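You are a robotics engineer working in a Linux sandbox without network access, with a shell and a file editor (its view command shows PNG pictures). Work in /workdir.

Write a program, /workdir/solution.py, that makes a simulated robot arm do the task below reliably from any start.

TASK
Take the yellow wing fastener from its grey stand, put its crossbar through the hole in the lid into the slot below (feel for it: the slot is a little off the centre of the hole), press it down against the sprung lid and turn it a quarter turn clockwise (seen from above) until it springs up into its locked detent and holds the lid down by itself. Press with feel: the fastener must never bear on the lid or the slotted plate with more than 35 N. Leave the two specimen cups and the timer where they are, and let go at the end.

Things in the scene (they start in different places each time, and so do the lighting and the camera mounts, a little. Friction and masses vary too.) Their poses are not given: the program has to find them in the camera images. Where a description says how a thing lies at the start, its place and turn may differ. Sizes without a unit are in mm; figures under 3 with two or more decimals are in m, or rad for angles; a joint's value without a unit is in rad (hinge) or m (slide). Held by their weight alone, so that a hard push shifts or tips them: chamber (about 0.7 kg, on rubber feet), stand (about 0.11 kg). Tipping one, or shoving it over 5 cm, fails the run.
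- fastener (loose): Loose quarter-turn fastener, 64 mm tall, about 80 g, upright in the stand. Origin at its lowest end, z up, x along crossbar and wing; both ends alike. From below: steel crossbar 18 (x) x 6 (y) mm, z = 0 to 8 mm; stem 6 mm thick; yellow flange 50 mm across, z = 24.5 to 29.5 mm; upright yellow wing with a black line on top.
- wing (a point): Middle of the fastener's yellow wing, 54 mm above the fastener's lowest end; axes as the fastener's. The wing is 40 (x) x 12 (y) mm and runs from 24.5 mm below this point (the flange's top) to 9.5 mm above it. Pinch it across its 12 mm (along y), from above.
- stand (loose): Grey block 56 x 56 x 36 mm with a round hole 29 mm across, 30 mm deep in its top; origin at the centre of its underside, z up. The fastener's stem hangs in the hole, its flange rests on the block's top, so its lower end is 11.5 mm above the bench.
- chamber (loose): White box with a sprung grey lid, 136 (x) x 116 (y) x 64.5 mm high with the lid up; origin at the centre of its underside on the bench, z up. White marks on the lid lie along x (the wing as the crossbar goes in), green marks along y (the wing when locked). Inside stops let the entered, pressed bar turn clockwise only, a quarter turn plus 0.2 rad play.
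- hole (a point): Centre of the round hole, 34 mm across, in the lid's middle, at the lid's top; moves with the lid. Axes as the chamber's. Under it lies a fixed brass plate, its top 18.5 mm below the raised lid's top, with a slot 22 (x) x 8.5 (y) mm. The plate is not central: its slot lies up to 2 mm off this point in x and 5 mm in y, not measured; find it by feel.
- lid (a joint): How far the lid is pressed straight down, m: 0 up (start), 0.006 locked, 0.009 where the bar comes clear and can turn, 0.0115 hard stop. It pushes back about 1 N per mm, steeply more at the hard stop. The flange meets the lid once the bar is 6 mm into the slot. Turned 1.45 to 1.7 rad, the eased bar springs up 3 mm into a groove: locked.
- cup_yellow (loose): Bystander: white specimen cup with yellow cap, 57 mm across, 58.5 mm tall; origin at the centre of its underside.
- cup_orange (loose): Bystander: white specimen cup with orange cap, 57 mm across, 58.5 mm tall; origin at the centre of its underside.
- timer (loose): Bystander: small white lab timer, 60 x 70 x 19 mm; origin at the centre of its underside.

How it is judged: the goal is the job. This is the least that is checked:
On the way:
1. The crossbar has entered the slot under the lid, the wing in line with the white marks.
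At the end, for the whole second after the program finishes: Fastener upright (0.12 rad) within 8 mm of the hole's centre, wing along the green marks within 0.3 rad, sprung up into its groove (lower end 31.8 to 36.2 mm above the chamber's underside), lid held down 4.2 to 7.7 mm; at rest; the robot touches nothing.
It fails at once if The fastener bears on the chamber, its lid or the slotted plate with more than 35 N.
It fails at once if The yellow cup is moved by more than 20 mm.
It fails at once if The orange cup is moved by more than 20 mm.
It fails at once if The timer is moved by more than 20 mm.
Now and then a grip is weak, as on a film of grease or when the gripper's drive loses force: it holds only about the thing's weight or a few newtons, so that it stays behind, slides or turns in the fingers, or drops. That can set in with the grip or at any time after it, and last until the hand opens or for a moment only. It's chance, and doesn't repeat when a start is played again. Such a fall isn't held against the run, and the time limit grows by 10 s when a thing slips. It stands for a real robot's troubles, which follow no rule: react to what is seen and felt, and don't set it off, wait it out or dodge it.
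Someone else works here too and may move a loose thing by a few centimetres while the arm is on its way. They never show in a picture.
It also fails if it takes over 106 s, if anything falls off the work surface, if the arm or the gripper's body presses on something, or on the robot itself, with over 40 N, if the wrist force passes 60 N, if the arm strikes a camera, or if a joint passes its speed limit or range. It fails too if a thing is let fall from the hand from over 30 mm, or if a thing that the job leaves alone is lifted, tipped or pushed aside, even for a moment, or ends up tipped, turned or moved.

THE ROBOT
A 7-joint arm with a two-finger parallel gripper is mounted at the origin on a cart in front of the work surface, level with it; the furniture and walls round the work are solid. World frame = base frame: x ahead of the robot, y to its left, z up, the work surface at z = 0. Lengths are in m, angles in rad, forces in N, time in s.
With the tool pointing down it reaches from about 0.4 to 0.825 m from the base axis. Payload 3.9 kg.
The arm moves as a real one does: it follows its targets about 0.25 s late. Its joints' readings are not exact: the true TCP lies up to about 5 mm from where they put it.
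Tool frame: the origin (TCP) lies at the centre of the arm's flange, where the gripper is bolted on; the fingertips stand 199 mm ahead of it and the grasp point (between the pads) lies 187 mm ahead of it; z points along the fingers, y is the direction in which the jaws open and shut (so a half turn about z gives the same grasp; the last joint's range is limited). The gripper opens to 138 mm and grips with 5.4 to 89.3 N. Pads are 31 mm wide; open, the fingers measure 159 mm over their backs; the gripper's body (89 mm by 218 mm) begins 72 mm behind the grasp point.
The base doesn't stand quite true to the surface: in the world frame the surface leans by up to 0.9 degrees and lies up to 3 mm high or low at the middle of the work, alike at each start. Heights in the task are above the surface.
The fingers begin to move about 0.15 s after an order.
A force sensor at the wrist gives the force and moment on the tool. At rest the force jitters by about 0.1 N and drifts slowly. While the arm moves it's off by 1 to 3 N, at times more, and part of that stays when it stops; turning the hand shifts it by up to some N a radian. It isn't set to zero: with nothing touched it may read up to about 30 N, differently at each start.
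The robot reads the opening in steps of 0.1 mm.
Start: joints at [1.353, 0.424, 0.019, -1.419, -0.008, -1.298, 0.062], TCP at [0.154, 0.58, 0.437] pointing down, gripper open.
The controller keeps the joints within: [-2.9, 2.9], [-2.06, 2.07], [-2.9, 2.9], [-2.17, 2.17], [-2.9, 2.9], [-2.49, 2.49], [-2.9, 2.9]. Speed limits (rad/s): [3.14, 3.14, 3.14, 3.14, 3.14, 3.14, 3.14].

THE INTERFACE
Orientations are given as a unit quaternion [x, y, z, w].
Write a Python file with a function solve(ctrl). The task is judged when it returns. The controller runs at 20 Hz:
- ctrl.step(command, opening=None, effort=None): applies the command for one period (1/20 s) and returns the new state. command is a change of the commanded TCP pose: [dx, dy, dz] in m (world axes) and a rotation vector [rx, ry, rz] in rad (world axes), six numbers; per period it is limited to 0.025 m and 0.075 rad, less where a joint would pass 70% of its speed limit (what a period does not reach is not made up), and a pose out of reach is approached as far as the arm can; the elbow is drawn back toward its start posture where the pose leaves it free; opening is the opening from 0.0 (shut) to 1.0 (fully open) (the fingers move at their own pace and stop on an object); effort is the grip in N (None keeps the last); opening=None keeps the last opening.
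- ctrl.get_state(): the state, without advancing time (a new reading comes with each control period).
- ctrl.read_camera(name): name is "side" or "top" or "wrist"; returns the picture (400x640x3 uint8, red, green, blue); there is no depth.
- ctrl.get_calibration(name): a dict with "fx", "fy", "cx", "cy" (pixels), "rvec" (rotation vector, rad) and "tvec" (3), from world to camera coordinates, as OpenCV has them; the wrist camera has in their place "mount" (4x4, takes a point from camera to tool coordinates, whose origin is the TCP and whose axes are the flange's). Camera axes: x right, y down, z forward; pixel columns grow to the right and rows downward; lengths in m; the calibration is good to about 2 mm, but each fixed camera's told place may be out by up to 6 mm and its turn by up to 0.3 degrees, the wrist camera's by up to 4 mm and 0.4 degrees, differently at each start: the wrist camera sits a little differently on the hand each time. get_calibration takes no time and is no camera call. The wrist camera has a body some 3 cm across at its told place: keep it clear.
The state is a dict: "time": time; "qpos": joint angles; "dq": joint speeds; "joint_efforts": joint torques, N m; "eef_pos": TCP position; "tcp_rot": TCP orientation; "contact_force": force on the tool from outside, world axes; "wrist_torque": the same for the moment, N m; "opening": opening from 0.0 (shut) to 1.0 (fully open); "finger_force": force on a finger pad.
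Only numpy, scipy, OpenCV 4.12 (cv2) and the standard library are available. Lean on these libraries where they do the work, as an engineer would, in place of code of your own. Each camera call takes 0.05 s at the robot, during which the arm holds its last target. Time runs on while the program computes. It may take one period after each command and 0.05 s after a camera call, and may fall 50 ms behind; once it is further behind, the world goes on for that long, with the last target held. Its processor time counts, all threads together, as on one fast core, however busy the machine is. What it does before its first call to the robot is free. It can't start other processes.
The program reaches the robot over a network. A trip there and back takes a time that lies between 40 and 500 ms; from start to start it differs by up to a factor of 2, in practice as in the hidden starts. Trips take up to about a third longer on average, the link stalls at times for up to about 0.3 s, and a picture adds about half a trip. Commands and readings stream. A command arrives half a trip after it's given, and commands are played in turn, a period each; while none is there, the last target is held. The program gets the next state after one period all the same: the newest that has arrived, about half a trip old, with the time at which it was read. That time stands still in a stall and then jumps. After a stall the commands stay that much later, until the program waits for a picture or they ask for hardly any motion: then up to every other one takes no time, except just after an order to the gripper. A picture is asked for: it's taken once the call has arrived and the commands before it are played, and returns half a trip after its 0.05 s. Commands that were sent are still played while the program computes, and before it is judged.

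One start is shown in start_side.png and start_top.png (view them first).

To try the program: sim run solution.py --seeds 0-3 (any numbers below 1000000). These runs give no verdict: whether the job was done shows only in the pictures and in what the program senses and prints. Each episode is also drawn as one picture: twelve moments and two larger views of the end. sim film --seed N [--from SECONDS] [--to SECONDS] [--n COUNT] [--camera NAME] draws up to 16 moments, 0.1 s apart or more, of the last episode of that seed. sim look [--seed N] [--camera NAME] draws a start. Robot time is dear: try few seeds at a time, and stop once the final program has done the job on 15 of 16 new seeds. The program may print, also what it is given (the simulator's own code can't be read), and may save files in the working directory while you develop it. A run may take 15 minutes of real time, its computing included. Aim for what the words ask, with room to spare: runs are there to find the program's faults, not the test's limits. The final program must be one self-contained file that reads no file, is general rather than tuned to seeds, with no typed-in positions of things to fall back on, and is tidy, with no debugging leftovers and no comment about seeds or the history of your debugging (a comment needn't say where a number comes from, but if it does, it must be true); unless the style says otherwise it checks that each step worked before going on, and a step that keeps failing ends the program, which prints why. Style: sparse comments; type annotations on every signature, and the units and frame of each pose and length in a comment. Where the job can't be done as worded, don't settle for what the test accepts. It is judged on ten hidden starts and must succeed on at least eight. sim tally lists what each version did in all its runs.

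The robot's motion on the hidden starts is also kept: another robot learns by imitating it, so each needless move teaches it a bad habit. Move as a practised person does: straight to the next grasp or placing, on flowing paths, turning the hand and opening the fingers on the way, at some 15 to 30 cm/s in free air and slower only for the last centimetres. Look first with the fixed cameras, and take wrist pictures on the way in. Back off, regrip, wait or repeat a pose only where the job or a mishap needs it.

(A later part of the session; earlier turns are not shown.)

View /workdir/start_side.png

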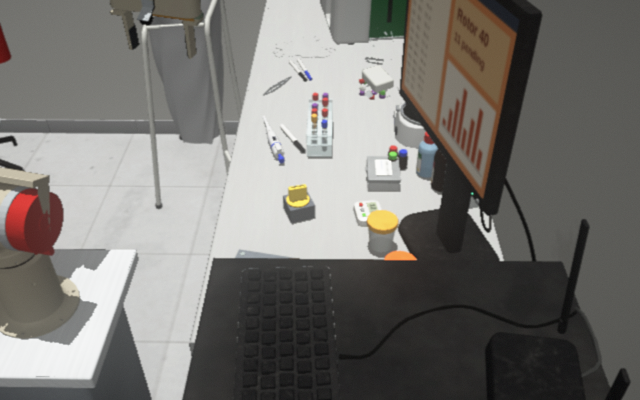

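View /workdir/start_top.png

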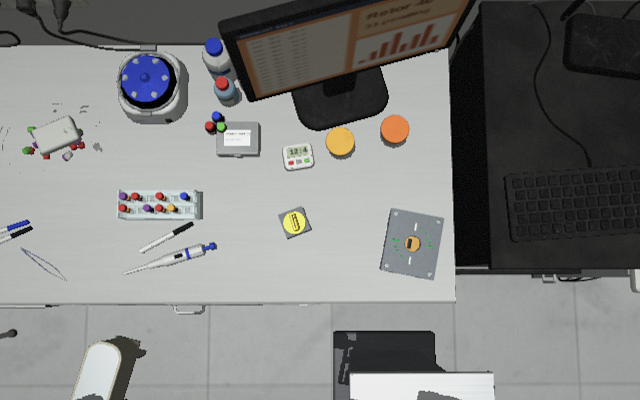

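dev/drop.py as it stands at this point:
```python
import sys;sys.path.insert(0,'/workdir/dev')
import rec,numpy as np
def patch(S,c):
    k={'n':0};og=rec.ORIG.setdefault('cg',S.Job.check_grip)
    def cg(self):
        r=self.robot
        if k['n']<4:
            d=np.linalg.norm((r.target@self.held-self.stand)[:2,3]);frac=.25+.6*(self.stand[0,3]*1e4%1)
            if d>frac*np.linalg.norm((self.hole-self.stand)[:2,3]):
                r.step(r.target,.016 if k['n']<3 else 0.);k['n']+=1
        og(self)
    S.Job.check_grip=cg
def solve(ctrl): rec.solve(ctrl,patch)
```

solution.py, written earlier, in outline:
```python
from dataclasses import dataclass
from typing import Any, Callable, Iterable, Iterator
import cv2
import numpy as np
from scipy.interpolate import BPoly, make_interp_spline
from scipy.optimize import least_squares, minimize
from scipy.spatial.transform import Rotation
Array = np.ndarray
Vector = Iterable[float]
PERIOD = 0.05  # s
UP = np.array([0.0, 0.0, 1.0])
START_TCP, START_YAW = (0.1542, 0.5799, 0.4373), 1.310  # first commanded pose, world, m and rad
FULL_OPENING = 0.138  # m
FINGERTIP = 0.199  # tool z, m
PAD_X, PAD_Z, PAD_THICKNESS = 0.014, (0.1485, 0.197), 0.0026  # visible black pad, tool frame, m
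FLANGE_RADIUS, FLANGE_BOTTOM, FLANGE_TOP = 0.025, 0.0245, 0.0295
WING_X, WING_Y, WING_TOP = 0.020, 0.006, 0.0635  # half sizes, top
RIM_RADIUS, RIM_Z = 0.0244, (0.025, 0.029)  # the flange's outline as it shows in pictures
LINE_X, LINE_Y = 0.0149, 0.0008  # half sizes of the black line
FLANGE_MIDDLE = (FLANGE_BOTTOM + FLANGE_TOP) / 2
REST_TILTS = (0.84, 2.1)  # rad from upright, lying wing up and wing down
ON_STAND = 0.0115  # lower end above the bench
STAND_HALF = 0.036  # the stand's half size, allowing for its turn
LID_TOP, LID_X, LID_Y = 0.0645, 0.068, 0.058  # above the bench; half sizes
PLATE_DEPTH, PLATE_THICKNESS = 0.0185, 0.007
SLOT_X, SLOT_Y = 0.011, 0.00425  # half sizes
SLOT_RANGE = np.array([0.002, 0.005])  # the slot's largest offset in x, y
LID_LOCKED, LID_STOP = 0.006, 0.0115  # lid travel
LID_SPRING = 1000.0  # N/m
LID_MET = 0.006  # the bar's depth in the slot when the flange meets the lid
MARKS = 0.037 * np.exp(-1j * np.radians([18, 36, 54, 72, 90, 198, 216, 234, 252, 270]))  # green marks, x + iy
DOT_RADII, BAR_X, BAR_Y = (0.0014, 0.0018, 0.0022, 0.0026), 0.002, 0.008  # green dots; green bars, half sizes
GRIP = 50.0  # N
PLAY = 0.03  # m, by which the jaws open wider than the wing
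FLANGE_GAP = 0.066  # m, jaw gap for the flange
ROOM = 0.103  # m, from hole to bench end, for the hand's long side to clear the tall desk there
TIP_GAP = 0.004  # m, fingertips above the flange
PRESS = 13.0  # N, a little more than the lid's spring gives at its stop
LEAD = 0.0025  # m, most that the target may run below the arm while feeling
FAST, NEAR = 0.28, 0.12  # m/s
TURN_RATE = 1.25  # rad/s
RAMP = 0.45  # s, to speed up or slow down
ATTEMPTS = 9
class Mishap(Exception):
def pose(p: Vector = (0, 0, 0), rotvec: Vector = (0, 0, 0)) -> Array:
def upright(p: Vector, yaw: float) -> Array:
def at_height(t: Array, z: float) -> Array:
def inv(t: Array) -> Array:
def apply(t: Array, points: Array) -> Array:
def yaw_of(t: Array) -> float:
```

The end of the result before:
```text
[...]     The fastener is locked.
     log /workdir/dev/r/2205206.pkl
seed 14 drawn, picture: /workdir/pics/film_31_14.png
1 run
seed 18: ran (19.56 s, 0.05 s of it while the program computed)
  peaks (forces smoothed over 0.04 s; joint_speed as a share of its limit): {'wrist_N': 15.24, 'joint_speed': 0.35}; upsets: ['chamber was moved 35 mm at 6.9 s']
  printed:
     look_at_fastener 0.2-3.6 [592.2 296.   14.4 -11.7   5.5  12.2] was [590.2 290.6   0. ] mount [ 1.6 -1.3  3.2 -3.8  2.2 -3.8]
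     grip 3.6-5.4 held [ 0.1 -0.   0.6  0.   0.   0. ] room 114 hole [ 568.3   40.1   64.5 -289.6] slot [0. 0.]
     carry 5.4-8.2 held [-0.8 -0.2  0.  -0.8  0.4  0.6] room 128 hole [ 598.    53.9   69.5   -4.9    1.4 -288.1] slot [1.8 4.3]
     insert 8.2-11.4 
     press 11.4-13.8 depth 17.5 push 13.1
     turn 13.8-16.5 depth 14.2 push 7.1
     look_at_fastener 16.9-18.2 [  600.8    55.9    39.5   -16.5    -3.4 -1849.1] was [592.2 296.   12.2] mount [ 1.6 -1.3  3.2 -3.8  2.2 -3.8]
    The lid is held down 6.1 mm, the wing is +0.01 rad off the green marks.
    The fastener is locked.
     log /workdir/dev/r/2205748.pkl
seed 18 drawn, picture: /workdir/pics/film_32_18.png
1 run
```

```bash
cd /workdir && sim tally | tail -8; python3 - <<'E'
import pickle,numpy as np
cal,log,pics,ev=pickle.load(open('dev/r/2205206.pkl','rb'))
for s,c,o in log:
    if 21.2<s['time']<23.2 or 26<s['time']<29.2: print('%.2f z%.1f gap %.1f ff %.1f fz %.1f'%(s['time'],s['eef_pos'][2]*1e3,s['opening']*138,s['finger_force'],s['contact_force'][2]),o)
E
```

View /workdir/pics/film_31_14.png

```text
version 4, dev/rec.py: 12 runs, on seeds 0,3-11,17; peak wrist force 31 N, highest fall 0 mm, largest shift of a thing to be left alone 4 mm
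version 5, dev/drop.py: 6 runs, on seeds 12-17; peak wrist force 10 N, highest fall 74 mm, largest shift of a thing to be left alone 3 mm
version 6, dev/drop.py: 5 runs, on seeds 12-13,15-16; peak wrist force 61 N, highest fall 73 mm, largest shift of a thing to be left alone 6 mm
version 7, dev/desk.py: 1 runs, on seeds 15; peak wrist force 19 N, highest fall 0 mm, largest shift of a thing to be left alone 0 mm
version 8, dev/rec.py: 1 runs, on seeds 16; peak wrist force 41 N, highest fall 0 mm, largest shift of a thing to be left alone 2 mm
version 9, dev/rec.py: 2 runs, on seeds 14,16; peak wrist force 43 N, highest fall 0 mm, largest shift of a thing to be left alone 4 mm
version 10, dev/rec.py: 2 runs, on seeds 14,18; peak wrist force 15 N, highest fall 0 mm, largest shift of a thing to be left alone 3 mm
The program as it stands hasn't run.
21.22 z283.5 gap 41.9 ff 0.0 fz -4.6 None
21.27 z279.8 gap 41.9 ff 0.0 fz -4.9 None
21.32 z276.5 gap 41.9 ff 0.0 fz -4.7 None
21.35 z275.4 gap 41.9 ff 0.0 fz -4.6 None
21.43 z273.0 gap 41.9 ff 0.0 fz -4.6 None
21.48 z272.1 gap 41.9 ff 0.0 fz -4.3 0.0
21.51 z271.6 gap 41.9 ff 0.0 fz -4.4 None
21.57 z271.1 gap 41.9 ff 0.0 fz -4.4 None
21.62 z270.8 gap 41.9 ff 0.0 fz -4.3 None
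21.67 z270.5 gap 41.9 ff 0.0 fz -4.1 None
21.73 z270.3 gap 41.9 ff 0.0 fz -4.0 None
21.77 z270.2 gap 41.9 ff 0.0 fz -3.9 None
21.79 z270.1 gap 41.9 ff 0.0 fz -3.9 None
21.86 z269.9 gap 41.9 ff 0.0 fz -4.1 None
21.93 z269.7 gap 41.9 ff 0.0 fz -4.0 None
21.97 z269.6 gap 37.5 ff 0.0 fz -4.0 None
22.02 z269.5 gap 27.1 ff 0.0 fz -4.0 None
22.07 z269.4 gap 12.5 ff 2.2 fz -2.7 None
22.10 z269.4 gap 11.8 ff 50.0 fz -3.7 None
22.17 z269.4 gap 11.8 ff 50.0 fz -3.0 None
22.22 z269.4 gap 11.8 ff 50.0 fz -2.7 None
22.27 z269.3 gap 11.8 ff 50.0 fz -2.2 None
22.32 z269.3 gap 11.9 ff 28.2 fz -1.7 None
22.38 z269.2 gap 11.9 ff 25.5 fz -1.4 0.3043478260869565
22.43 z269.1 gap 11.9 ff 25.2 fz -1.9 None
22.48 z269.0 gap 11.9 ff 25.2 fz -1.8 None
22.52 z269.0 gap 11.9 ff 25.2 fz -1.7 None
22.57 z269.0 gap 11.9 ff 25.2 fz -2.6 None
22.61 z269.0 gap 11.9 ff 25.2 fz -2.7 None
22.68 z268.9 gap 11.9 ff 25.2 fz -1.6 None
22.73 z268.7 gap 11.9 ff 25.2 fz -1.8 None
22.77 z268.3 gap 11.9 ff 25.2 fz -1.8 None
22.82 z268.0 gap 11.9 ff 25.2 fz -1.5 None
22.87 z267.3 gap 16.3 ff 0.0 fz -4.3 None
22.92 z266.8 gap 26.9 ff 0.0 fz -4.6 0.3043478260869565
22.96 z266.7 gap 35.4 ff 0.0 fz -4.1 0.3043478260869565
23.02 z266.6 gap 40.4 ff 0.0 fz -4.0 0.3043478260869565
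23.05 z266.5 gap 41.1 ff 0.0 fz -4.1 0.3043478260869565
23.12 z266.4 gap 41.8 ff 0.0 fz -3.8 0.3043478260869565
23.18 z266.3 gap 41.9 ff 0.0 fz -4.1 0.3043478260869565
26.07 z272.3 gap 41.9 ff 0.0 fz -4.3 None
26.12 z271.4 gap 41.9 ff 0.0 fz -4.1 0.0
26.17 z270.8 gap 41.9 ff 0.0 fz -4.3 None
26.20 z270.5 gap 41.9 ff 0.0 fz -4.0 None
26.23 z270.2 gap 41.9 ff 0.0 fz -4.1 None
26.28 z270.0 gap 41.9 ff 0.0 fz -4.1 None
26.37 z269.7 gap 41.9 ff 0.0 fz -4.0 None
26.42 z269.6 gap 41.9 ff 0.0 fz -4.1 None
26.47 z269.5 gap 36.1 ff 0.0 fz -4.2 None
26.52 z269.5 gap 25.2 ff 0.0 fz -4.2 None
26.53 z269.4 gap 21.0 ff 0.0 fz -4.1 None
26.60 z269.4 gap 11.8 ff 50.0 fz -3.6 None
26.67 z269.4 gap 11.8 ff 50.0 fz -3.4 None
26.71 z269.4 gap 11.8 ff 50.0 fz -3.3 None
26.77 z269.4 gap 11.8 ff 50.0 fz -3.1 None
26.82 z269.4 gap 11.8 ff 50.0 fz -2.8 None
26.86 z269.4 gap 11.8 ff 50.0 fz -2.7 None
26.91 z269.3 gap 11.8 ff 50.0 fz -2.4 None
26.95 z269.3 gap 11.8 ff 50.0 fz -1.9 None
27.02 z269.2 gap 11.8 ff 50.0 fz -0.5 None
27.06 z269.1 gap 11.8 ff 50.0 fz 0.6 None
27.10 z268.9 gap 11.8 ff 50.0 fz 1.9 None
27.16 z268.8 gap 11.8 ff 50.0 fz 3.2 None
27.19 z268.7 gap 11.8 ff 50.0 fz 3.8 None
27.27 z268.6 gap 11.8 ff 50.0 fz 4.6 None
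27.32 z268.6 gap 11.8 ff 50.0 fz 4.8 None
27.36 z268.6 gap 11.8 ff 50.0 fz 4.7 None
27.42 z268.5 gap 11.8 ff 50.0 fz 4.8 None
27.46 z268.4 gap 11.8 ff 50.0 fz 4.8 None
27.51 z268.4 gap 11.8 ff 50.0 fz 4.9 None
27.56 z268.3 gap 11.8 ff 50.0 fz 5.1 None
27.62 z268.2 gap 11.8 ff 50.0 fz 5.1 None
27.67 z268.2 gap 11.8 ff 50.0 fz 5.3 None
27.72 z268.1 gap 11.8 ff 50.0 fz 5.1 None
27.75 z268.1 gap 11.8 ff 50.0 fz 5.4 None
27.80 z268.0 gap 11.8 ff 50.0 fz 5.3 None
27.86 z268.0 gap 11.8 ff 50.0 fz 5.4 None
27.92 z267.9 gap 11.8 ff 50.0 fz 5.4 None
27.96 z267.9 gap 11.8 ff 50.0 fz 5.4 None
28.02 z267.8 gap 11.8 ff 50.0 fz 5.5 None
28.04 z267.8 gap 11.8 ff 50.0 fz 5.5 None
28.11 z267.7 gap 11.8 ff 50.0 fz 5.6 None
28.16 z267.7 gap 11.8 ff 50.0 fz 5.5 None
28.22 z267.6 gap 11.8 ff 50.0 fz 5.7 None
28.26 z267.6 gap 11.8 ff 50.0 fz 5.8 None
28.31 z267.6 gap 11.8 ff 50.0 fz 5.7 None
28.37 z267.5 gap 11.8 ff 50.0 fz 6.0 None
28.41 z267.5 gap 11.8 ff 50.0 fz 5.9 None
28.46 z266.9 gap 11.9 ff 21.1 fz -1.3 None
28.50 z265.5 gap 12.0 ff 5.9 fz -4.6 0.3043478260869565
28.56 z265.3 gap 11.8 ff 50.0 fz -3.0 None
28.61 z265.2 gap 11.8 ff 50.0 fz -1.4 None
28.67 z265.2 gap 11.8 ff 50.0 fz -1.2 None
28.69 z265.2 gap 11.8 ff 50.0 fz -1.2 None
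28.76 z265.2 gap 11.8 ff 50.0 fz -1.1 None
28.80 z265.2 gap 11.8 ff 50.0 fz -1.0 None
28.87 z265.1 gap 17.7 ff 1.3 fz -0.6 None
28.92 z265.2 gap 28.7 ff 0.4 fz -3.0 0.3043478260869565
28.97 z265.2 gap 37.2 ff 0.5 fz -2.0 0.3043478260869565
29.01 z265.2 gap 40.0 ff 0.6 fz -2.7 0.3043478260869565
29.07 z265.1 gap 41.4 ff 1.1 fz -2.0 0.3043478260869565
29.11 z265.1 gap 41.8 ff 1.2 fz -2.0 0.3043478260869565
29.17 z265.1 gap 41.9 ff 0.9 fz -2.0 0.3043478260869565
```

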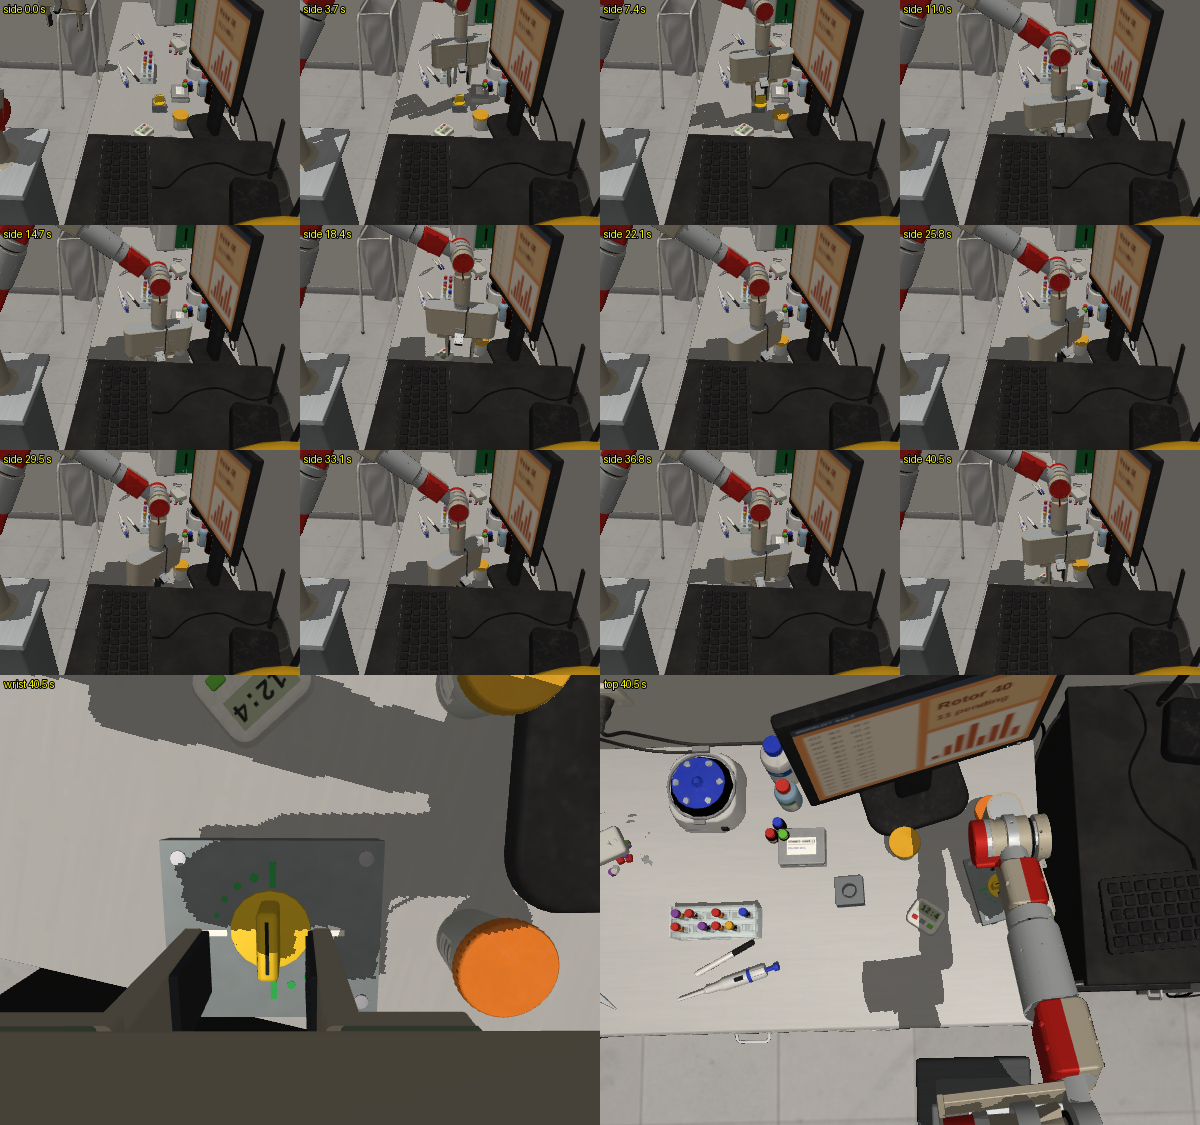

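```bash
cd /workdir && sim tally; cat dev/dev.py; python3 dev/dev.py 2; sim film --seed 18 --from 0 --to 19.5 --n 2 --camera top; sim --help | head -30
```

```text
version 1, dev/p0.py: 1 runs, on seeds 0; peak wrist force 1 N, highest fall 0 mm, largest shift of a thing to be left alone 0 mm
version 2, dev/p1.py: 1 runs, on seeds 0; peak wrist force 23 N, highest fall 0 mm, largest shift of a thing to be left alone 9 mm
version 3, dev/p2.py: 1 runs, on seeds 1; peak wrist force 4 N, highest fall 0 mm, largest shift of a thing to be left alone 0 mm
version 4, dev/rec.py: 12 runs, on seeds 0,3-11,17; peak wrist force 31 N, highest fall 0 mm, largest shift of a thing to be left alone 4 mm
version 5, dev/drop.py: 6 runs, on seeds 12-17; peak wrist force 10 N, highest fall 74 mm, largest shift of a thing to be left alone 3 mm
version 6, dev/drop.py: 5 runs, on seeds 12-13,15-16; peak wrist force 61 N, highest fall 73 mm, largest shift of a thing to be left alone 6 mm
version 7, dev/desk.py: 1 runs, on seeds 15; peak wrist force 19 N, highest fall 0 mm, largest shift of a thing to be left alone 0 mm
version 8, dev/rec.py: 1 runs, on seeds 16; peak wrist force 41 N, highest fall 0 mm, largest shift of a thing to be left alone 2 mm
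version 9, dev/rec.py: 2 runs, on seeds 14,16; peak wrist force 43 N, highest fall 0 mm, largest shift of a thing to be left alone 4 mm
version 10, dev/rec.py: 2 runs, on seeds 14,18; peak wrist force 15 N, highest fall 0 mm, largest shift of a thing to be left alone 3 mm
The program as it stands hasn't run.
import sys,pickle,glob;sys.path.insert(0,'.')
from solution import *
np.set_printoptions(linewidth=220,formatter={'float':lambda x:'%5.1f'%x})
for f in sorted(glob.glob('dev/r/*'))[-int(sys.argv[1]):]:
    cal,log,pics,ev=pickle.load(open(f,'rb'));E={}
    for e in ev:E.setdefault(e[0],e[1:])
    if 'press' not in E: continue
    t=np.array([l[0]['time'] for l in log]);tip=np.array([l[0]['eef_pos']+Rotation.from_quat(l[0]['tcp_rot']).apply([0,0,.2335]) for l in log])*1e3
    F=np.array([l[0]['contact_force'] for l in log])
    def prof(a,b,ref,hs):
        k=(t>=a)&(t<=b);p=tip[k]-ref;o=np.argsort(p[:,2]);return np.array([np.hypot(np.interp(h,p[o,2],p[o,0]),np.interp(h,p[o,2],p[o,1])) for h in hs])
    r=tip[np.searchsorted(t,E['grip'][1])];r2=tip[np.searchsorted(t,E['insert'][1])]
    k=(t>E['turn'][0])&(t<E['turn'][1]);f0=F[np.searchsorted(t,E['insert'][0])]
    print(f[-11:],'down',prof(*E['grip'],r,[40,30,20,10]),'lift',prof(E['carry'][0],E['carry'][0]+1.3,r,[5,10,15,20,25,35,45]),'ins',prof(*E['insert'],r2,[25,21,17,13,9,5,2.5]),'turn',np.abs(tip[k]-r2)[:,:2].max(0),np.abs(F[k]-f0).max(0))
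2205206.pkl down [  1.7   0.7   0.6   0.5] lift [  7.1   7.3   5.8   4.4   3.0   0.9   0.4] ins [  1.8   1.3   0.5   0.8   3.1   1.1   0.1] turn [ 11.0   4.1] [  2.9   0.9  16.6]
2205748.pkl down [  2.4   2.3   4.4   2.0] lift [  4.5   5.4   5.5   4.9   4.2   2.9   2.6] ins [  5.5   5.5   4.1   2.3   0.3   0.0   0.0] turn [  0.9   2.4] [  3.5   2.1  16.5]
picture: /workdir/pics/part_4_18.png
usage: sim [-h] {run,look,film,tally} ...

positional arguments:
  {run,look,film,tally}

options:
  -h, --help            show this help message and exit
```

```bash
cd /workdir && python3 - <<'E'
import sys,pickle;sys.path.insert(0,'.')
from solution import *
np.set_printoptions(linewidth=220,formatter={'float':lambda x:'%6.1f'%x})
for f in('2205748','2205206'):
  cal,log,pics,ev=pickle.load(open('dev/r/%s.pkl'%f,'rb'))
  T=upright(START_TCP,START_YAW)@FLIP;t1=ev[1][2];ref=None
  for s,c,o in log:
    p=T[:3,3]+c[:3];T=pose(rotvec=c[3:])@T;T[:3,3]=p
    tip=s['eef_pos']+Rotation.from_quat(s['tcp_rot']).apply([0,0,.2335]);tt=apply(T,np.array([0,0,.2335]))
    if t1-1<s['time']<t1+1.4:
      if ref is None: ref=tt.copy();ref[2]=.013;F=s['contact_force'].copy()
      print('%.2f'%s['time'],(tt-ref)*1e3,(tip-ref)*1e3,s['contact_force']-F,'%.1f'%(s['opening']*138))
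  print()
E
```

View /workdir/pics/part_4_18.png

```text
4.47 [   0.0    0.0    5.0] [  -3.7   -1.2   45.8] [   0.0    0.0    0.0] 41.9
4.53 [  -0.0   -0.0    2.6] [  -2.2   -0.5   38.7] [   0.3   -0.3    0.3] 41.9
4.58 [  -0.0   -0.0    1.2] [  -0.4    0.4   33.9] [   0.9    0.6    0.4] 41.9
4.62 [  -0.0   -0.1    0.6] [   1.5    1.3   30.2] [   1.6    1.0    0.5] 41.9
4.68 [  -0.0   -0.1    0.4] [   4.1    2.6   24.9] [   3.2    0.8    0.1] 41.9
4.73 [  -0.0   -0.1    0.4] [   3.6    2.3   19.8] [   0.6   -0.3   -0.9] 41.9
4.78 [  -0.0   -0.1    0.4] [   2.5    1.6   14.8] [   0.2   -1.0   -1.4] 41.9
4.84 [  -0.0   -0.1    0.4] [   1.6    1.1   10.2] [   1.1    0.2   -0.3] 41.9
4.88 [  -0.0   -0.1    0.4] [   1.3    0.9    7.7] [   0.8    0.3    0.2] 41.9
4.93 [  -0.0   -0.1    0.4] [   1.1    0.7    5.5] [   0.7    0.3   -0.3] 41.9
4.98 [  -0.0   -0.1    0.4] [   0.8    0.5    3.9] [   0.8    0.4   -0.6] 41.9
5.03 [  -0.0   -0.1    0.4] [   0.7    0.4    2.9] [   0.4    0.1   -0.7] 41.9
5.34 [  -0.0   -0.1    0.4] [  -0.0   -0.1    0.1] [   1.0   -0.4    0.2] 34.5
5.39 [  -0.0   -0.1    0.4] [  -0.1   -0.1   -0.1] [   0.8   -0.3    0.0] 23.1
5.44 [  -0.0   -0.1    0.4] [  -0.1   -0.1   -0.2] [   0.5   -0.3    0.6] 11.9
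5.47 [  -0.0   -0.1    0.5] [  -0.0   -0.0   -0.2] [   0.8   -0.4    0.6] 11.9
5.54 [  -0.0   -0.1    0.7] [  -0.0   -0.0   -0.2] [   0.5   -0.4    1.4] 11.9
5.59 [  -0.0   -0.1    1.4] [  -0.0   -0.1   -0.2] [   0.5   -0.4    2.3] 11.9
5.64 [  -0.0   -0.1    2.4] [  -0.0   -0.1   -0.2] [   0.5   -0.3    3.0] 11.9
5.68 [  -0.0   -0.1    4.1] [  -0.1   -0.1   -0.2] [   0.6   -0.2    3.9] 11.9
5.74 [  -0.0   -0.1    6.4] [  -0.1   -0.1   -0.3] [   0.4   -0.2    5.1] 11.9
5.79 [  -0.0   -0.1    9.6] [  -0.1   -0.1   -0.3] [   0.1   -0.0    6.2] 11.9
5.84 [  -0.0   -0.1   13.5] [  -0.1   -0.1   -0.3] [   0.1    0.1    7.2] 11.9
5.88 [  -0.0   -0.1   18.4] [  -0.1   -0.1   -0.3] [  -0.0    0.1    7.8] 11.9
5.92 [  -0.0   -0.1   24.2] [  -0.1   -0.1   -0.3] [  -0.1    0.1    8.5] 11.9
6.00 [  -0.0   -0.1   31.0] [  -0.1   -0.1   -0.2] [   0.3   -0.0    4.6] 11.9
6.05 [  -0.0   -0.1   38.8] [  -0.1   -0.1   -0.2] [   1.9    0.6   -1.1] 11.9
6.09 [  -0.1   -0.3   47.6] [  -1.4   -0.7    0.3] [   0.5    0.8   -2.2] 11.9
6.14 [  -0.2   -0.9   57.2] [  -3.3   -1.8    2.5] [   0.2    0.0   -1.5] 11.9
6.19 [  -0.7   -2.9   67.5] [  -4.3   -2.5    6.0] [   0.5    0.4   -1.7] 11.9
6.24 [  -2.1   -9.2   76.5] [  -4.8   -2.9   10.4] [   0.4    1.0   -2.5] 11.9
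6.29 [  -4.5  -20.1   80.9] [  -4.7   -2.9   16.3] [  -0.5    0.3   -2.4] 11.9
6.34 [  -7.3  -32.3   82.7] [  -3.8   -2.3   23.6] [  -0.8    0.2   -1.5] 11.9
6.39 [ -10.2  -45.0   83.7] [  -2.7   -1.7   31.9] [  -0.2    0.4   -1.7] 11.9
6.44 [ -13.1  -58.2   84.2] [  -2.0   -1.6   40.8] [  -0.2    0.8   -0.4] 11.9
6.49 [ -16.2  -71.6   84.5] [  -1.8   -2.2   49.9] [   1.2    0.7    0.2] 11.9
6.53 [ -19.2  -85.1   84.6] [  -2.3   -3.6   57.3] [   1.5    0.6   -0.4] 11.9
6.59 [ -22.2  -98.6   84.7] [  -4.2   -6.3   66.9] [   0.8   -0.1   -1.6] 11.9
6.64 [ -25.3 -112.1   84.8] [  -4.6   -8.6   74.3] [  -0.0    2.1    1.0] 11.9
6.70 [ -28.3 -125.6   84.8] [  -5.3  -17.9   79.8] [   1.2    5.6    2.5] 11.9
6.74 [ -31.4 -139.1   84.9] [  -8.3  -30.7   81.7] [   1.3    0.6   -1.2] 11.9
6.79 [ -34.4 -152.6   84.9] [ -11.7  -46.2   83.4] [   1.0    1.8   -0.5] 11.9

4.65 [   0.0    0.0   -0.3] [   0.1    0.4   34.9] [   0.0    0.0    0.0] 70.0
4.70 [  -0.0    0.0   -1.0] [  -0.4   -0.1   29.1] [  -0.9   -0.7   -0.4] 70.0
4.75 [  -0.0    0.0   -1.1] [  -0.2   -0.0   23.6] [   0.2    0.2    0.6] 70.0
4.80 [  -0.0    0.0   -1.1] [  -0.2   -0.1   18.5] [  -0.9    0.9    0.1] 70.0
4.85 [  -0.0    0.0   -1.1] [  -0.2   -0.2   14.0] [  -0.5    0.1   -0.1] 70.0
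4.89 [  -0.0    0.0   -1.1] [  -0.2   -0.3   10.7] [  -0.8    0.8    0.2] 70.0
4.95 [  -0.0    0.0   -1.1] [  -0.1   -0.3    7.1] [  -0.3    0.1   -0.3] 70.0
5.00 [  -0.0    0.0   -1.1] [  -0.1   -0.4    4.6] [  -1.0   -0.4   -0.0] 70.0
5.05 [  -0.0    0.0   -1.1] [  -0.0   -0.4    2.8] [  -0.3   -0.3   -0.4] 70.0
5.09 [  -0.0    0.0   -1.1] [   0.0   -0.4    1.8] [  -0.1    0.1    0.0] 70.0
5.14 [  -0.0    0.0   -1.1] [   0.1   -0.4    0.9] [   0.1    0.0    0.1] 70.0
5.53 [  -0.0    0.0   -1.1] [   0.2   -0.4   -1.0] [  -0.1   -0.3   -0.0] 57.0
5.59 [  -0.0    0.0   -1.1] [   0.2   -0.4   -1.0] [  -0.0   -0.3   -0.1] 42.6
5.62 [  -0.0    0.0   -1.1] [   0.3   -0.4   -1.0] [   0.2   -0.2   -0.4] 39.7
5.68 [  -0.0    0.0   -1.0] [   0.3   -0.4   -1.0] [  -0.1   -0.2    0.2] 39.7
5.74 [  -0.0    0.0   -0.8] [   0.3   -0.4   -1.0] [  -0.0   -0.2    0.2] 39.7
5.79 [  -0.0    0.0   -0.1] [   0.3   -0.4   -1.0] [  -0.1   -0.2    0.4] 39.7
5.84 [  -0.0    0.0    0.9] [   0.3   -0.4   -1.0] [  -0.0   -0.3    0.4] 39.7
5.88 [  -0.0    0.0    2.6] [   0.2   -0.4   -1.0] [   0.0   -0.4    0.4] 39.7
5.94 [  -0.0    0.0    5.0] [   0.2   -0.3   -1.0] [  -0.0   -0.5    0.6] 39.7
5.98 [  -0.0    0.0    8.2] [   0.2   -0.3   -1.0] [   0.2   -0.6    0.6] 39.7
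6.03 [  -0.0    0.0   12.2] [   0.1   -0.2   -1.0] [   0.1   -0.7    0.7] 39.7
6.08 [  -0.0   -0.0   17.1] [   0.1   -0.1   -1.0] [   0.2   -0.7    0.9] 39.7
6.13 [  -0.0   -0.0   23.1] [  -0.0   -0.0   -1.1] [   0.1   -0.5    0.9] 39.7
6.18 [  -0.0   -0.0   30.0] [  -0.1    0.0   -1.1] [   0.4   -0.2    0.6] 39.7
6.23 [  -0.0   -0.1   37.8] [  -0.1    0.0   -1.1] [   0.5   -0.2    0.5] 39.7
6.29 [  -0.0   -0.2   46.7] [  -0.2    0.0   -1.0] [   0.8    0.3    0.3] 39.7
6.33 [   0.0   -0.4   56.5] [  -1.3   -0.7   -1.0] [   0.5    0.4   -0.8] 39.7
6.39 [   0.0   -1.1   67.1] [  -4.6   -2.8    0.3] [  -0.7   -0.7   -2.6] 39.7
6.42 [   0.0   -3.2   78.3] [  -5.9   -3.6    2.5] [  -0.6   -0.0   -1.7] 39.7
6.47 [   0.1   -9.5   88.6] [  -6.4   -4.2    7.7] [  -1.6   -0.3   -0.6] 39.7
6.54 [   0.3  -20.7   94.4] [  -4.2   -2.9   16.7] [   0.2    0.3   -0.9] 39.7
6.58 [   0.5  -33.7   97.0] [  -2.5   -2.0   23.1] [  -0.1   -0.2   -0.2] 39.7
6.63 [   0.7  -47.2   98.4] [  -0.8   -1.1   31.4] [   0.4    0.5   -1.7] 39.7
6.69 [   0.9  -61.0   99.2] [   0.5   -0.5   41.8] [   0.4    1.4   -0.0] 40.0
6.72 [   1.1  -74.9   99.7] [   0.7   -0.8   48.0] [  -0.3    0.8   -0.7] 40.1
6.79 [   1.3  -88.8  100.0] [   0.5   -2.2   60.7] [   0.1    0.3   -2.7] 39.7
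6.82 [   1.5 -102.7  100.2] [   0.2   -2.9   65.4] [  -0.2   -0.2   -1.9] 39.7
6.87 [   1.6 -116.7  100.3] [  -1.0   -5.0   74.1] [   0.1    0.3   -0.3] 39.7
6.94 [   1.8 -130.6  100.4] [  -2.3  -11.8   85.7] [  -3.1    2.9   -1.1] 39.7
6.99 [   2.0 -144.5  100.5] [   1.7  -22.4   92.2] [  -1.9    1.2    1.7] 39.7
```

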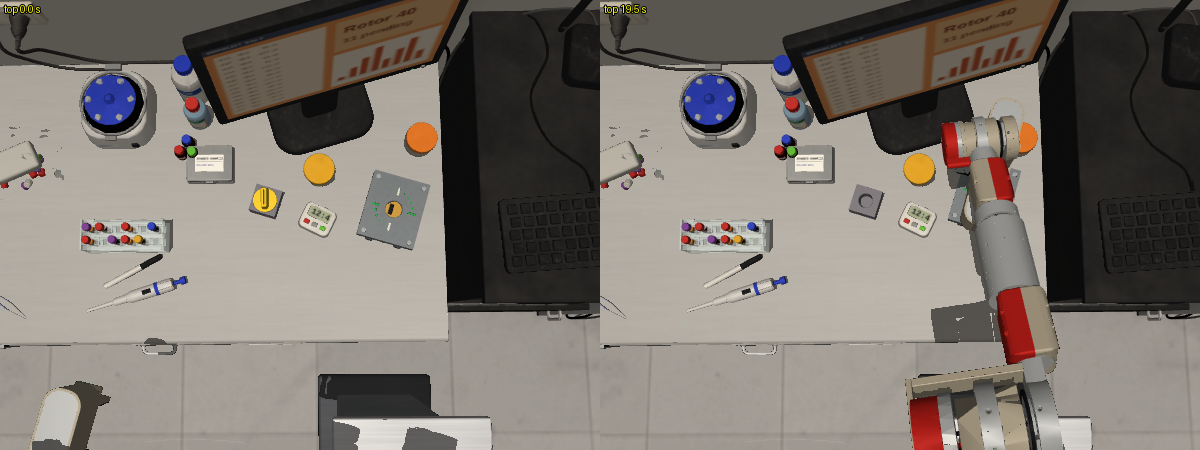

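```bash
cd /workdir && sim run dev/drop.py --seeds 15 2>&1 | cut -c1-200
```

```text
seed 15: ran (76.56 s, 0.76 s of it while the program computed)
  peaks (forces smoothed over 0.04 s; joint_speed as a share of its limit): {'wrist_N': 34.15, 'joint_speed': 0.8}
  printed:
     look_at_fastener 0.2-2.7 [454.7 411.7  12.9  -5.4  13.9 743.3] was [459.5 404.6 733. ] mount [-2.2  3.   4.3 -2.1  5.4 -1.1]
     grip 2.7-4.5 held [ 0.  -0.   0.1  0.   0.   0. ] room 256 hole [ 447.5  179.1   64.5 -317.4] slot [0. 0.]
     carry 4.5-6.4 held [ 0.  -0.   0.1  0.   0.   0. ] room 256 hole [ 447.5  179.1   64.5    0.     0.  -317.4] slot [0. 0.]
    Mishap at 6.4 s: the fastener slipped out of the fingers.
     recover 6.4-6.4 
     find_fallen 6.4-8.5 
     pull_clear 8.5-17.4 
     right_fallen 6.4-17.4 
     find_fallen 17.4-21.6 
     pull_clear 21.6-21.6 
     grip_flange 21.6-27.1 
     right_fallen 17.4-35.1 
     find_fallen 35.1-40.0 
     pull_clear 40.0-40.0 
     grip_flange 40.0-46.1 
     put_on_stand 48.2-55.9 
     right_fallen 35.1-56.9 
     look_at_fastener 56.9-59.7 [458.9 408.7  13.4  -6.3   7.7  68.4] was [454.7 411.7 743.3] mount [-2.2  3.   4.3 -2.1  5.4 -1.1]
     grip 59.7-61.5 held [-2.1 -0.   2.2  0.   0.   0. ] room 257 hole [ 447.1  179.8   67.3 -312.4] slot [0. 0.]
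     carry 61.5-65.6 held [-2.1  0.3  1.4  2.3  4.1 -0.9] room 257 hole [ 447.6  179.5   68.1   -4.4    0.5 -314.1] slot [-0.2  3.8]
     insert 65.6-68.5 
     press 68.5-70.5 depth 17.5 push 13.8
     turn 70.5-73.1 depth 14.2 push 7.3
     look_at_fastener 73.5-75.2 [  449.4   181.5    37.6   -10.9    -5.2 -1873.1] was [458.9 408.7  68.4] mount [-2.2  3.   4.3 -2.1  5.4 -1.1]
    The lid is held down 6.2 mm, the wing is +0.01 rad off the green marks.
    The fastener is locked.
     log /workdir/dev/r/2209520.pkl
seed 15 drawn, picture: /workdir/pics/film_33_15.png
1 run
```

View /workdir/pics/film_33_15.png

```bash
cd /workdir && python3 - <<'E'
import pickle,numpy as np
cal,log,pics,ev=pickle.load(open('dev/r/2209520.pkl','rb'))
F0=log[0][0]['contact_force']
for s,c,o in log:
    f=s['contact_force']-F0
    if np.linalg.norm(f)>17 or np.abs(s['dq']).max()>2.0: print('%.2f'%s['time'],np.round(s['eef_pos']*1e3,1),np.round(f,1),'%.1f'%(s['opening']*138),np.round(s['dq'],1))
E
sim tally | tail -2
```

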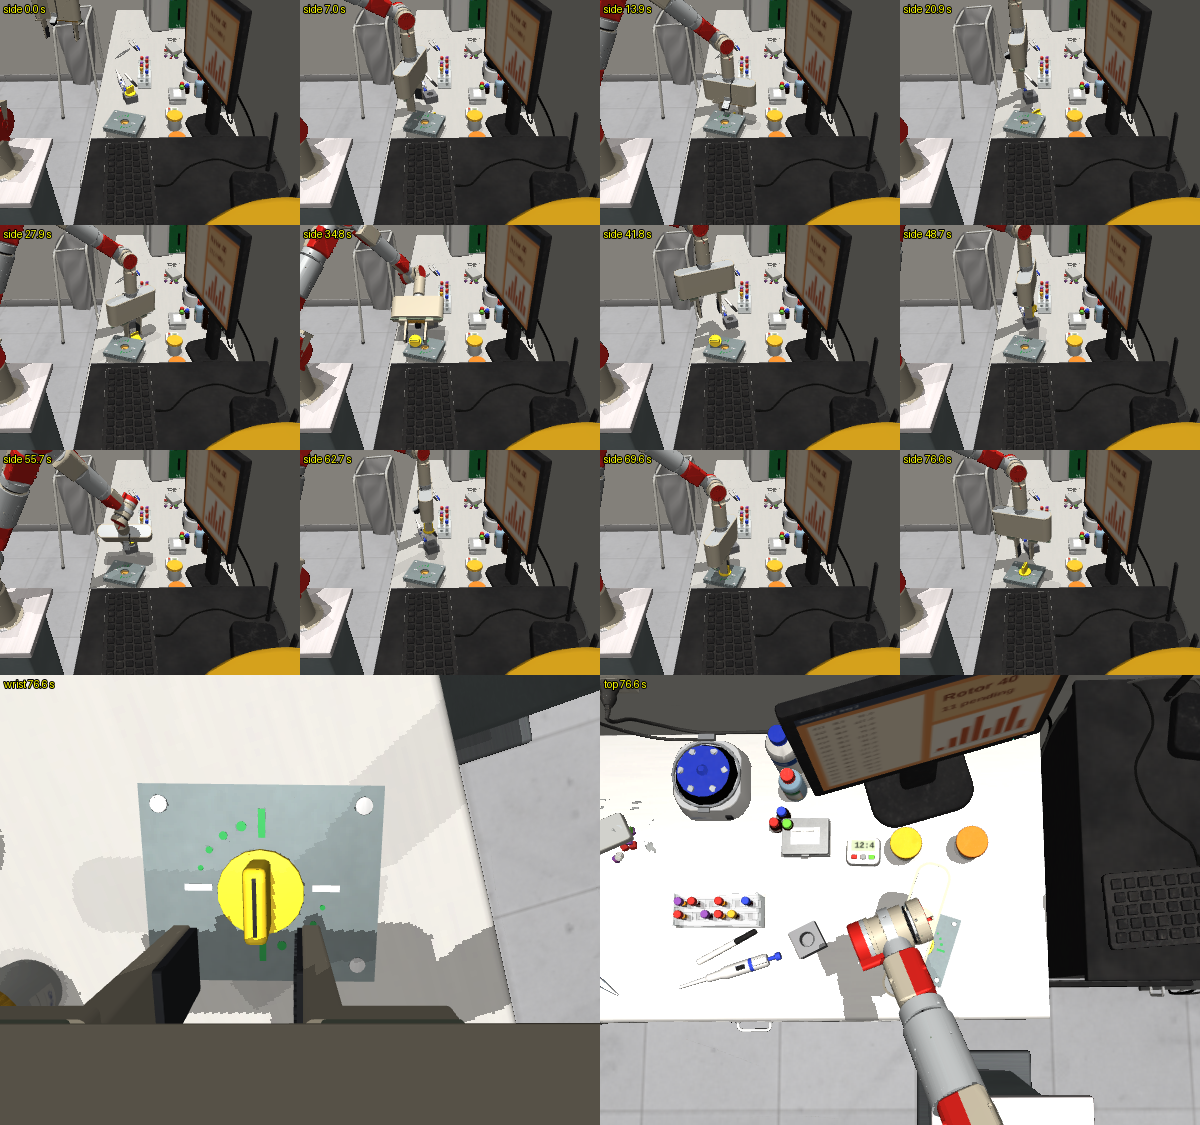

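```text
13.97 [469.8 258.8 213.2] [-7.2  0.8 23.7] 54.5 [ 0.  -0.1 -0.   0.1  0.  -0.1  0. ]
14.03 [471.1 261.1 217. ] [-6.   1.6 38.4] 44.0 [ 0.2  0.  -0.1  0.1 -0.3 -0.   0.4]
14.08 [471.5 261.7 217. ] [-1.1 -1.5 33.8] 43.6 [-0.1 -0.  -0.  -0.   0.2  0.1  0.2]
14.12 [472.1 260.9 217.1] [-4.   2.4 34.5] 43.3 [-0.1  0.   0.1  0.  -0.1 -0.  -0.2]
14.18 [472.4 261.3 217. ] [-2.  -0.4 32.2] 43.5 [ 0.   0.  -0.  -0.   0.   0.1  0.1]
14.22 [472.2 261.3 217. ] [-2.7  0.1 33.3] 43.5 [ 0.1 -0.  -0.  -0.  -0.   0.1  0. ]
14.28 [471.9 261.4 216.9] [-1.3 -0.6 32.2] 43.5 [ 0.  0.  0. -0. -0.  0.  0.]
14.32 [472.  261.3 216.9] [-1.7  0.4 31.6] 43.3 [ 0.   0.  -0.  -0.  -0.   0.  -0.1]
14.38 [472.  261.3 216.9] [-1.4  0.5 31. ] 43.3 [ 0.  0. -0.  0.  0.  0. -0.]
14.43 [472.  261.3 217. ] [-1.1  0.6 30.5] 43.3 [ 0.  0. -0. -0.  0.  0. -0.]
14.48 [472.  261.3 217. ] [-0.9  0.4 30. ] 43.3 [ 0.  0. -0.  0.  0.  0. -0.]
14.53 [471.9 261.3 217. ] [-0.4  0.2 29.5] 43.3 [ 0.  0. -0. -0.  0.  0. -0.]
14.58 [472.  261.5 217.2] [-1.6 -0.2 29.2] 43.0 [ 0. -0. -0.  0.  0. -0.  0.]
14.62 [472.1 261.8 217.6] [-2.  -0.  29.1] 42.4 [ 0.   0.  -0.   0.   0.  -0.   0.2]
14.68 [472.4 262.3 217.8] [-2.2 -0.2 29.7] 41.9 [ 0.   0.  -0.   0.1  0.  -0.1  0. ]
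14.72 [472.8 263.  218.5] [-1.8 -0.7 30.1] 40.8 [ 0.   0.  -0.   0.1 -0.  -0.1  0.1]
14.78 [473.4 263.9 218.7] [-3.  -0.8 30.9] 40.4 [ 0.   0.  -0.   0.1 -0.  -0.1  0.1]
14.82 [473.7 264.4 218.8] [-3.2 -1.5 30.8] 40.4 [ 0.   0.  -0.   0.1 -0.  -0.1  0.1]
14.87 [474.4 265.1 218.8] [-4.6 -3.5 32.7] 40.4 [-0.   0.   0.   0.1  0.  -0.1  0.1]
14.93 [475.8 266.  218.9] [-6.5 -3.4 33.3] 40.4 [ 0.   0.  -0.   0.1 -0.  -0.1  0.1]
14.98 [477.3 267.3 219.1] [-5.9 -2.5 34.8] 39.9 [ 0.   0.  -0.   0.1  0.  -0.1  0.1]
15.03 [478.9 268.8 219.3] [-4.5 -3.4 31.3] 39.6 [ 0.   0.1 -0.   0.1 -0.  -0.1  0.1]
15.08 [480.2 270.7 219.2] [-0.7 -5.3 28. ] 39.6 [ 0.   0.1  0.   0.1  0.  -0.   0.1]
15.13 [481.4 273.2 219.3] [-0.  -3.7 25. ] 39.6 [ 0.   0.1  0.   0.1  0.  -0.   0.1]
15.18 [482.4 275.5 219.4] [-0.3 -3.1 24. ] 39.5 [ 0.   0.  -0.   0.1 -0.  -0.   0.1]
15.22 [482.9 276.6 219.4] [-0.2 -4.2 24.1] 39.5 [ 0.   0.  -0.   0.1 -0.  -0.1  0. ]
15.28 [483.6 278.5 219.4] [-0.2 -4.4 24. ] 39.5 [ 0.   0.   0.   0.1  0.  -0.   0. ]
15.32 [483.9 279.6 219.4] [-0.4 -4.6 23.7] 39.5 [ 0.  0. -0.  0.  0. -0.  0.]
15.38 [484.2 280.6 219.4] [-0.4 -4.2 23.8] 39.5 [ 0.  0. -0.  0.  0. -0.  0.]
15.43 [484.3 281.2 219.4] [-0.2 -4.7 24.2] 39.5 [ 0.  0.  0.  0. -0. -0.  0.]
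15.46 [484.4 281.5 219.4] [-0.1 -4.2 23.7] 39.5 [ 0.  0.  0.  0.  0. -0.  0.]
15.53 [484.5 282.1 219.4] [-1.  -4.  23.4] 39.5 [ 0.  0. -0.  0.  0. -0. -0.]
15.58 [484.6 282.4 219.5] [-0.8 -3.8 23.2] 39.3 [ 0.  0. -0.  0.  0. -0. -0.]
15.63 [484.6 282.5 219.5] [-1.1 -3.7 23.4] 39.3 [ 0.  0. -0.  0.  0. -0.  0.]
15.68 [484.6 282.6 219.5] [-1.  -3.8 23.1] 39.3 [ 0.  0. -0.  0. -0. -0. -0.]
15.73 [484.6 282.7 219.5] [-1.  -3.8 23.1] 39.3 [ 0.  0. -0.  0. -0. -0. -0.]
15.78 [484.6 282.7 219.5] [-1.2 -3.6 23.2] 39.3 [ 0.  0. -0.  0.  0. -0.  0.]
15.81 [484.6 282.8 219.5] [-1.1 -3.6 23.2] 39.3 [ 0. -0. -0. -0. -0. -0.  0.]
15.87 [484.6 282.8 219.5] [-1.3 -3.5 23.1] 39.3 [ 0.  0. -0.  0.  0. -0. -0.]
15.93 [484.6 282.8 219.5] [-1.  -3.7 23.1] 39.3 [ 0.  0. -0.  0.  0.  0. -0.]
15.97 [484.6 282.8 219.5] [-1.1 -3.8 23.3] 39.3 [ 0.  0. -0.  0.  0.  0.  0.]
16.12 [482.9 286.9 218.2] [ 0.  -0.4 18. ] 40.0 [ 0.   0.   0.   0.  -0.  -0.1  0.1]
16.18 [482.  287.3 218.2] [-3.2 -1.3 21.2] 40.0 [ 0.   0.   0.   0.   0.  -0.1  0. ]
16.23 [481.7 287.5 218.1] [-3.6 -1.4 22.2] 40.0 [ 0. -0. -0. -0.  0. -0. -0.]
16.28 [481.4 287.7 218.1] [-4.1 -1.6 22.8] 40.0 [ 0. -0. -0. -0.  0. -0. -0.]
16.33 [481.3 287.8 218.1] [-3.9 -1.7 23.2] 40.0 [ 0.  0. -0.  0.  0. -0. -0.]
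16.38 [481.3 287.8 218.1] [-3.9 -2.  22.9] 40.0 [ 0.  0. -0. -0.  0. -0. -0.]
16.41 [481.3 287.9 218.1] [-4.2 -1.7 23. ] 40.0 [ 0. -0. -0. -0.  0.  0. -0.]
16.48 [481.2 287.8 218.1] [-4.2 -1.6 22.5] 40.0 [ 0. -0. -0.  0.  0.  0. -0.]
16.53 [481.2 287.8 218.1] [-4.2 -1.7 22.4] 40.0 [ 0.  0. -0. -0. -0.  0. -0.]
16.58 [481.2 287.8 218.1] [-4.1 -1.6 22.3] 40.0 [ 0.  0. -0.  0.  0.  0. -0.]
16.61 [481.2 287.8 218.1] [-4.1 -1.6 22.2] 40.0 [ 0.  0. -0. -0.  0.  0. -0.]
16.68 [481.2 287.8 218.1] [-4.  -1.6 22.1] 40.0 [ 0. -0. -0.  0.  0.  0. -0.]
16.73 [481.2 287.8 218.1] [-3.9 -1.6 22. ] 40.0 [ 0.  0. -0. -0.  0. -0. -0.]
16.78 [481.1 287.8 218.1] [-3.9 -1.6 21.9] 40.0 [ 0.  0. -0. -0.  0.  0. -0.]
16.83 [481.1 287.8 218.1] [-3.7 -1.6 21.9] 40.0 [ 0. -0. -0.  0.  0. -0. -0.]
16.88 [481.1 287.8 218.1] [-3.6 -1.7 21.5] 40.0 [ 0.  0. -0.  0.  0. -0. -0.]
16.93 [481.1 287.8 218.1] [-3.6 -1.7 21.6] 40.0 [ 0.  0. -0. -0.  0. -0. -0.]
16.98 [481.1 287.8 218.1] [-3.5 -1.7 21.5] 40.0 [ 0. -0. -0. -0.  0. -0. -0.]
17.02 [481.1 287.8 218.1] [-3.5 -1.6 21.5] 40.0 [ 0. -0. -0. -0.  0.  0. -0.]
17.08 [481.1 287.8 218.1] [-3.4 -1.6 21.3] 40.0 [ 0.  0. -0. -0.  0.  0. -0.]
17.13 [481.1 287.8 218.1] [-3.4 -1.6 21.2] 40.0 [ 0.  0. -0.  0.  0.  0. -0.]
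17.17 [481.1 287.8 218.1] [-3.3 -1.6 21.2] 40.0 [ 0. -0. -0.  0.  0. -0. -0.]
17.22 [481.1 287.8 218.1] [-3.3 -1.6 21. ] 40.0 [ 0.  0. -0.  0.  0.  0.  0.]
17.27 [481.1 287.8 218.1] [-3.3 -1.6 20.8] 40.0 [ 0. -0. -0. -0.  0.  0. -0.]
50.00 [433.6 285.2 299. ] [-0.5 -0.1 -0.1] 48.7 [-0.9  0.   0.7 -0.2  0.9  0.3 -2.1]
50.04 [434.6 282.7 297.8] [-0.6  0.7 -1.1] 48.7 [-0.9 -0.   0.8 -0.2  0.9  0.3 -2.1]
50.10 [436.6 280.  295.9] [ 0.5 -0.9  1.8] 48.7 [-0.9  0.1  0.8 -0.1  0.9  0.2 -2.2]
50.15 [437.9 278.5 292.9] [ 1.2 -1.2  0.5] 48.7 [-0.9  0.2  0.8 -0.1  0.8  0.2 -2.1]
50.20 [438.7 277.9 289.4] [-1.6 -0.1  0.5] 48.7 [-0.8  0.2  0.8 -0.1  0.8  0.1 -2.1]
50.25 [439.9 277.8 285.6] [-0.8  0.4 -0.4] 48.7 [-0.8  0.3  0.8 -0.1  0.7  0.1 -2. ]
57.84 [422.9 304.  279.6] [0.2 0.7 1.4] 41.9 [ 1.  -0.1 -0.7  0.  -0.7  0.1  2. ]
57.90 [416.6 307.6 280.4] [-1.6 -1.   1. ] 41.9 [ 1.  -0.  -0.7  0.  -0.8  0.1  2.2]
57.95 [412.9 312.1 281.8] [-0.4 -0.4  0.4] 41.9 [ 1.   0.  -0.7  0.2 -0.8  0.   2.2]
58.00 [410.2 317.4 284.9] [-1.2 -0.3 -0.1] 41.9 [ 1.1 -0.  -0.8  0.2 -0.8  0.   2.2]
58.05 [407.7 323.7 288.9] [-0.1 -0.4  1.5] 41.9 [ 1.   0.  -0.7  0.3 -0.8 -0.1  2.2]
58.10 [405.3 330.7 292.1] [0.  1.  2.7] 41.9 [ 1.1  0.1 -0.8  0.3 -0.9 -0.2  2.2]
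58.15 [402.4 337.2 294.2] [ 0.  -1.1  2.2] 41.9 [ 1.1  0.2 -0.8  0.3 -0.8 -0.3  2.1]
58.18 [400.8 341.8 295.5] [-0.1 -0.7  1.8] 41.9 [ 1.   0.2 -0.8  0.3 -0.7 -0.3  2. ]
58.24 [398.8 349.6 297.7] [-2.2  4.9  2.1] 41.9 [ 0.8  0.2 -0.7  0.4 -0.7 -0.5  2.5]
70.70 [450.1 183.9 263.5] [-3.4 -1.2 17. ] 11.9 [-0. -0.  0. -0. -0. -0.  0.]
70.74 [450.1 183.9 263.4] [-3.3 -1.4 17.5] 11.9 [-0.  0.  0. -0. -0.  0.  0.]
70.79 [450.1 183.9 263.4] [-3.5 -1.3 17.6] 11.9 [-0. -0.  0.  0. -0. -0.  0.]
70.85 [450.1 184.  263.4] [-3.6 -1.3 17.8] 11.9 [ 0.  0.  0. -0. -0.  0.  0.]
70.88 [450.1 184.  263.4] [-3.8 -1.5 17.8] 11.9 [-0.  0. -0. -0. -0. -0.  0.]
70.95 [450.1 184.  263.4] [-3.6 -1.6 17.7] 11.9 [ 0. -0. -0.  0.  0. -0. -0.]
71.00 [450.1 184.  263.4] [-3.7 -1.6 17.7] 11.9 [ 0.   0.  -0.  -0.  -0.   0.   0.1]
71.05 [450.2 184.1 263.5] [-2.6 -1.2 16.9] 11.9 [ 0.   0.  -0.   0.   0.   0.   0.3]
71.19 [449.8 183.9 263.5] [ 1. -1. 18.] 11.9 [ 0.1  0.  -0.2  0.   0.1  0.   0.6]
71.25 [449.5 183.5 263.4] [ 1.4  0.6 18.2] 11.9 [ 0.1  0.  -0.2  0.   0.1 -0.   0.8]
71.29 [449.4 183.4 263.4] [ 0.7  0.6 19.1] 11.9 [ 0.2  0.  -0.2  0.   0.1 -0.   0.8]
71.34 [449.4 183.2 263.4] [-0.3 -0.9 18.8] 11.9 [ 0.2  0.1 -0.2  0.   0.1 -0.   0.9]
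71.40 [449.3 183.1 263.4] [-0.  -0.9 17.9] 11.9 [ 0.2  0.1 -0.2  0.   0.1 -0.   1. ]
71.45 [449.3 183.  263.4] [-0.  -0.6 17.8] 11.9 [ 0.2  0.1 -0.3  0.   0.2 -0.   1. ]
71.50 [449.3 182.9 263.5] [-0.4 -0.8 17.9] 11.9 [ 0.2  0.1 -0.3  0.   0.2 -0.   1. ]
71.54 [449.2 182.8 263.5] [-0.4 -0.8 18.3] 11.9 [ 0.2  0.1 -0.3  0.   0.2 -0.   1. ]
71.59 [449.2 182.7 263.5] [-0.6 -1.1 17.2] 11.9 [ 0.2  0.1 -0.3  0.   0.2 -0.   1. ]
71.70 [449.1 182.6 263.5] [-0.3  0.  17.5] 11.9 [ 0.2  0.1 -0.3  0.   0.2 -0.   1.1]
version 10, dev/rec.py: 2 runs, on seeds 14,18; peak wrist force 15 N, highest fall 0 mm, largest shift of a thing to be left alone 3 mm
The program as it stands hasn't run.
```

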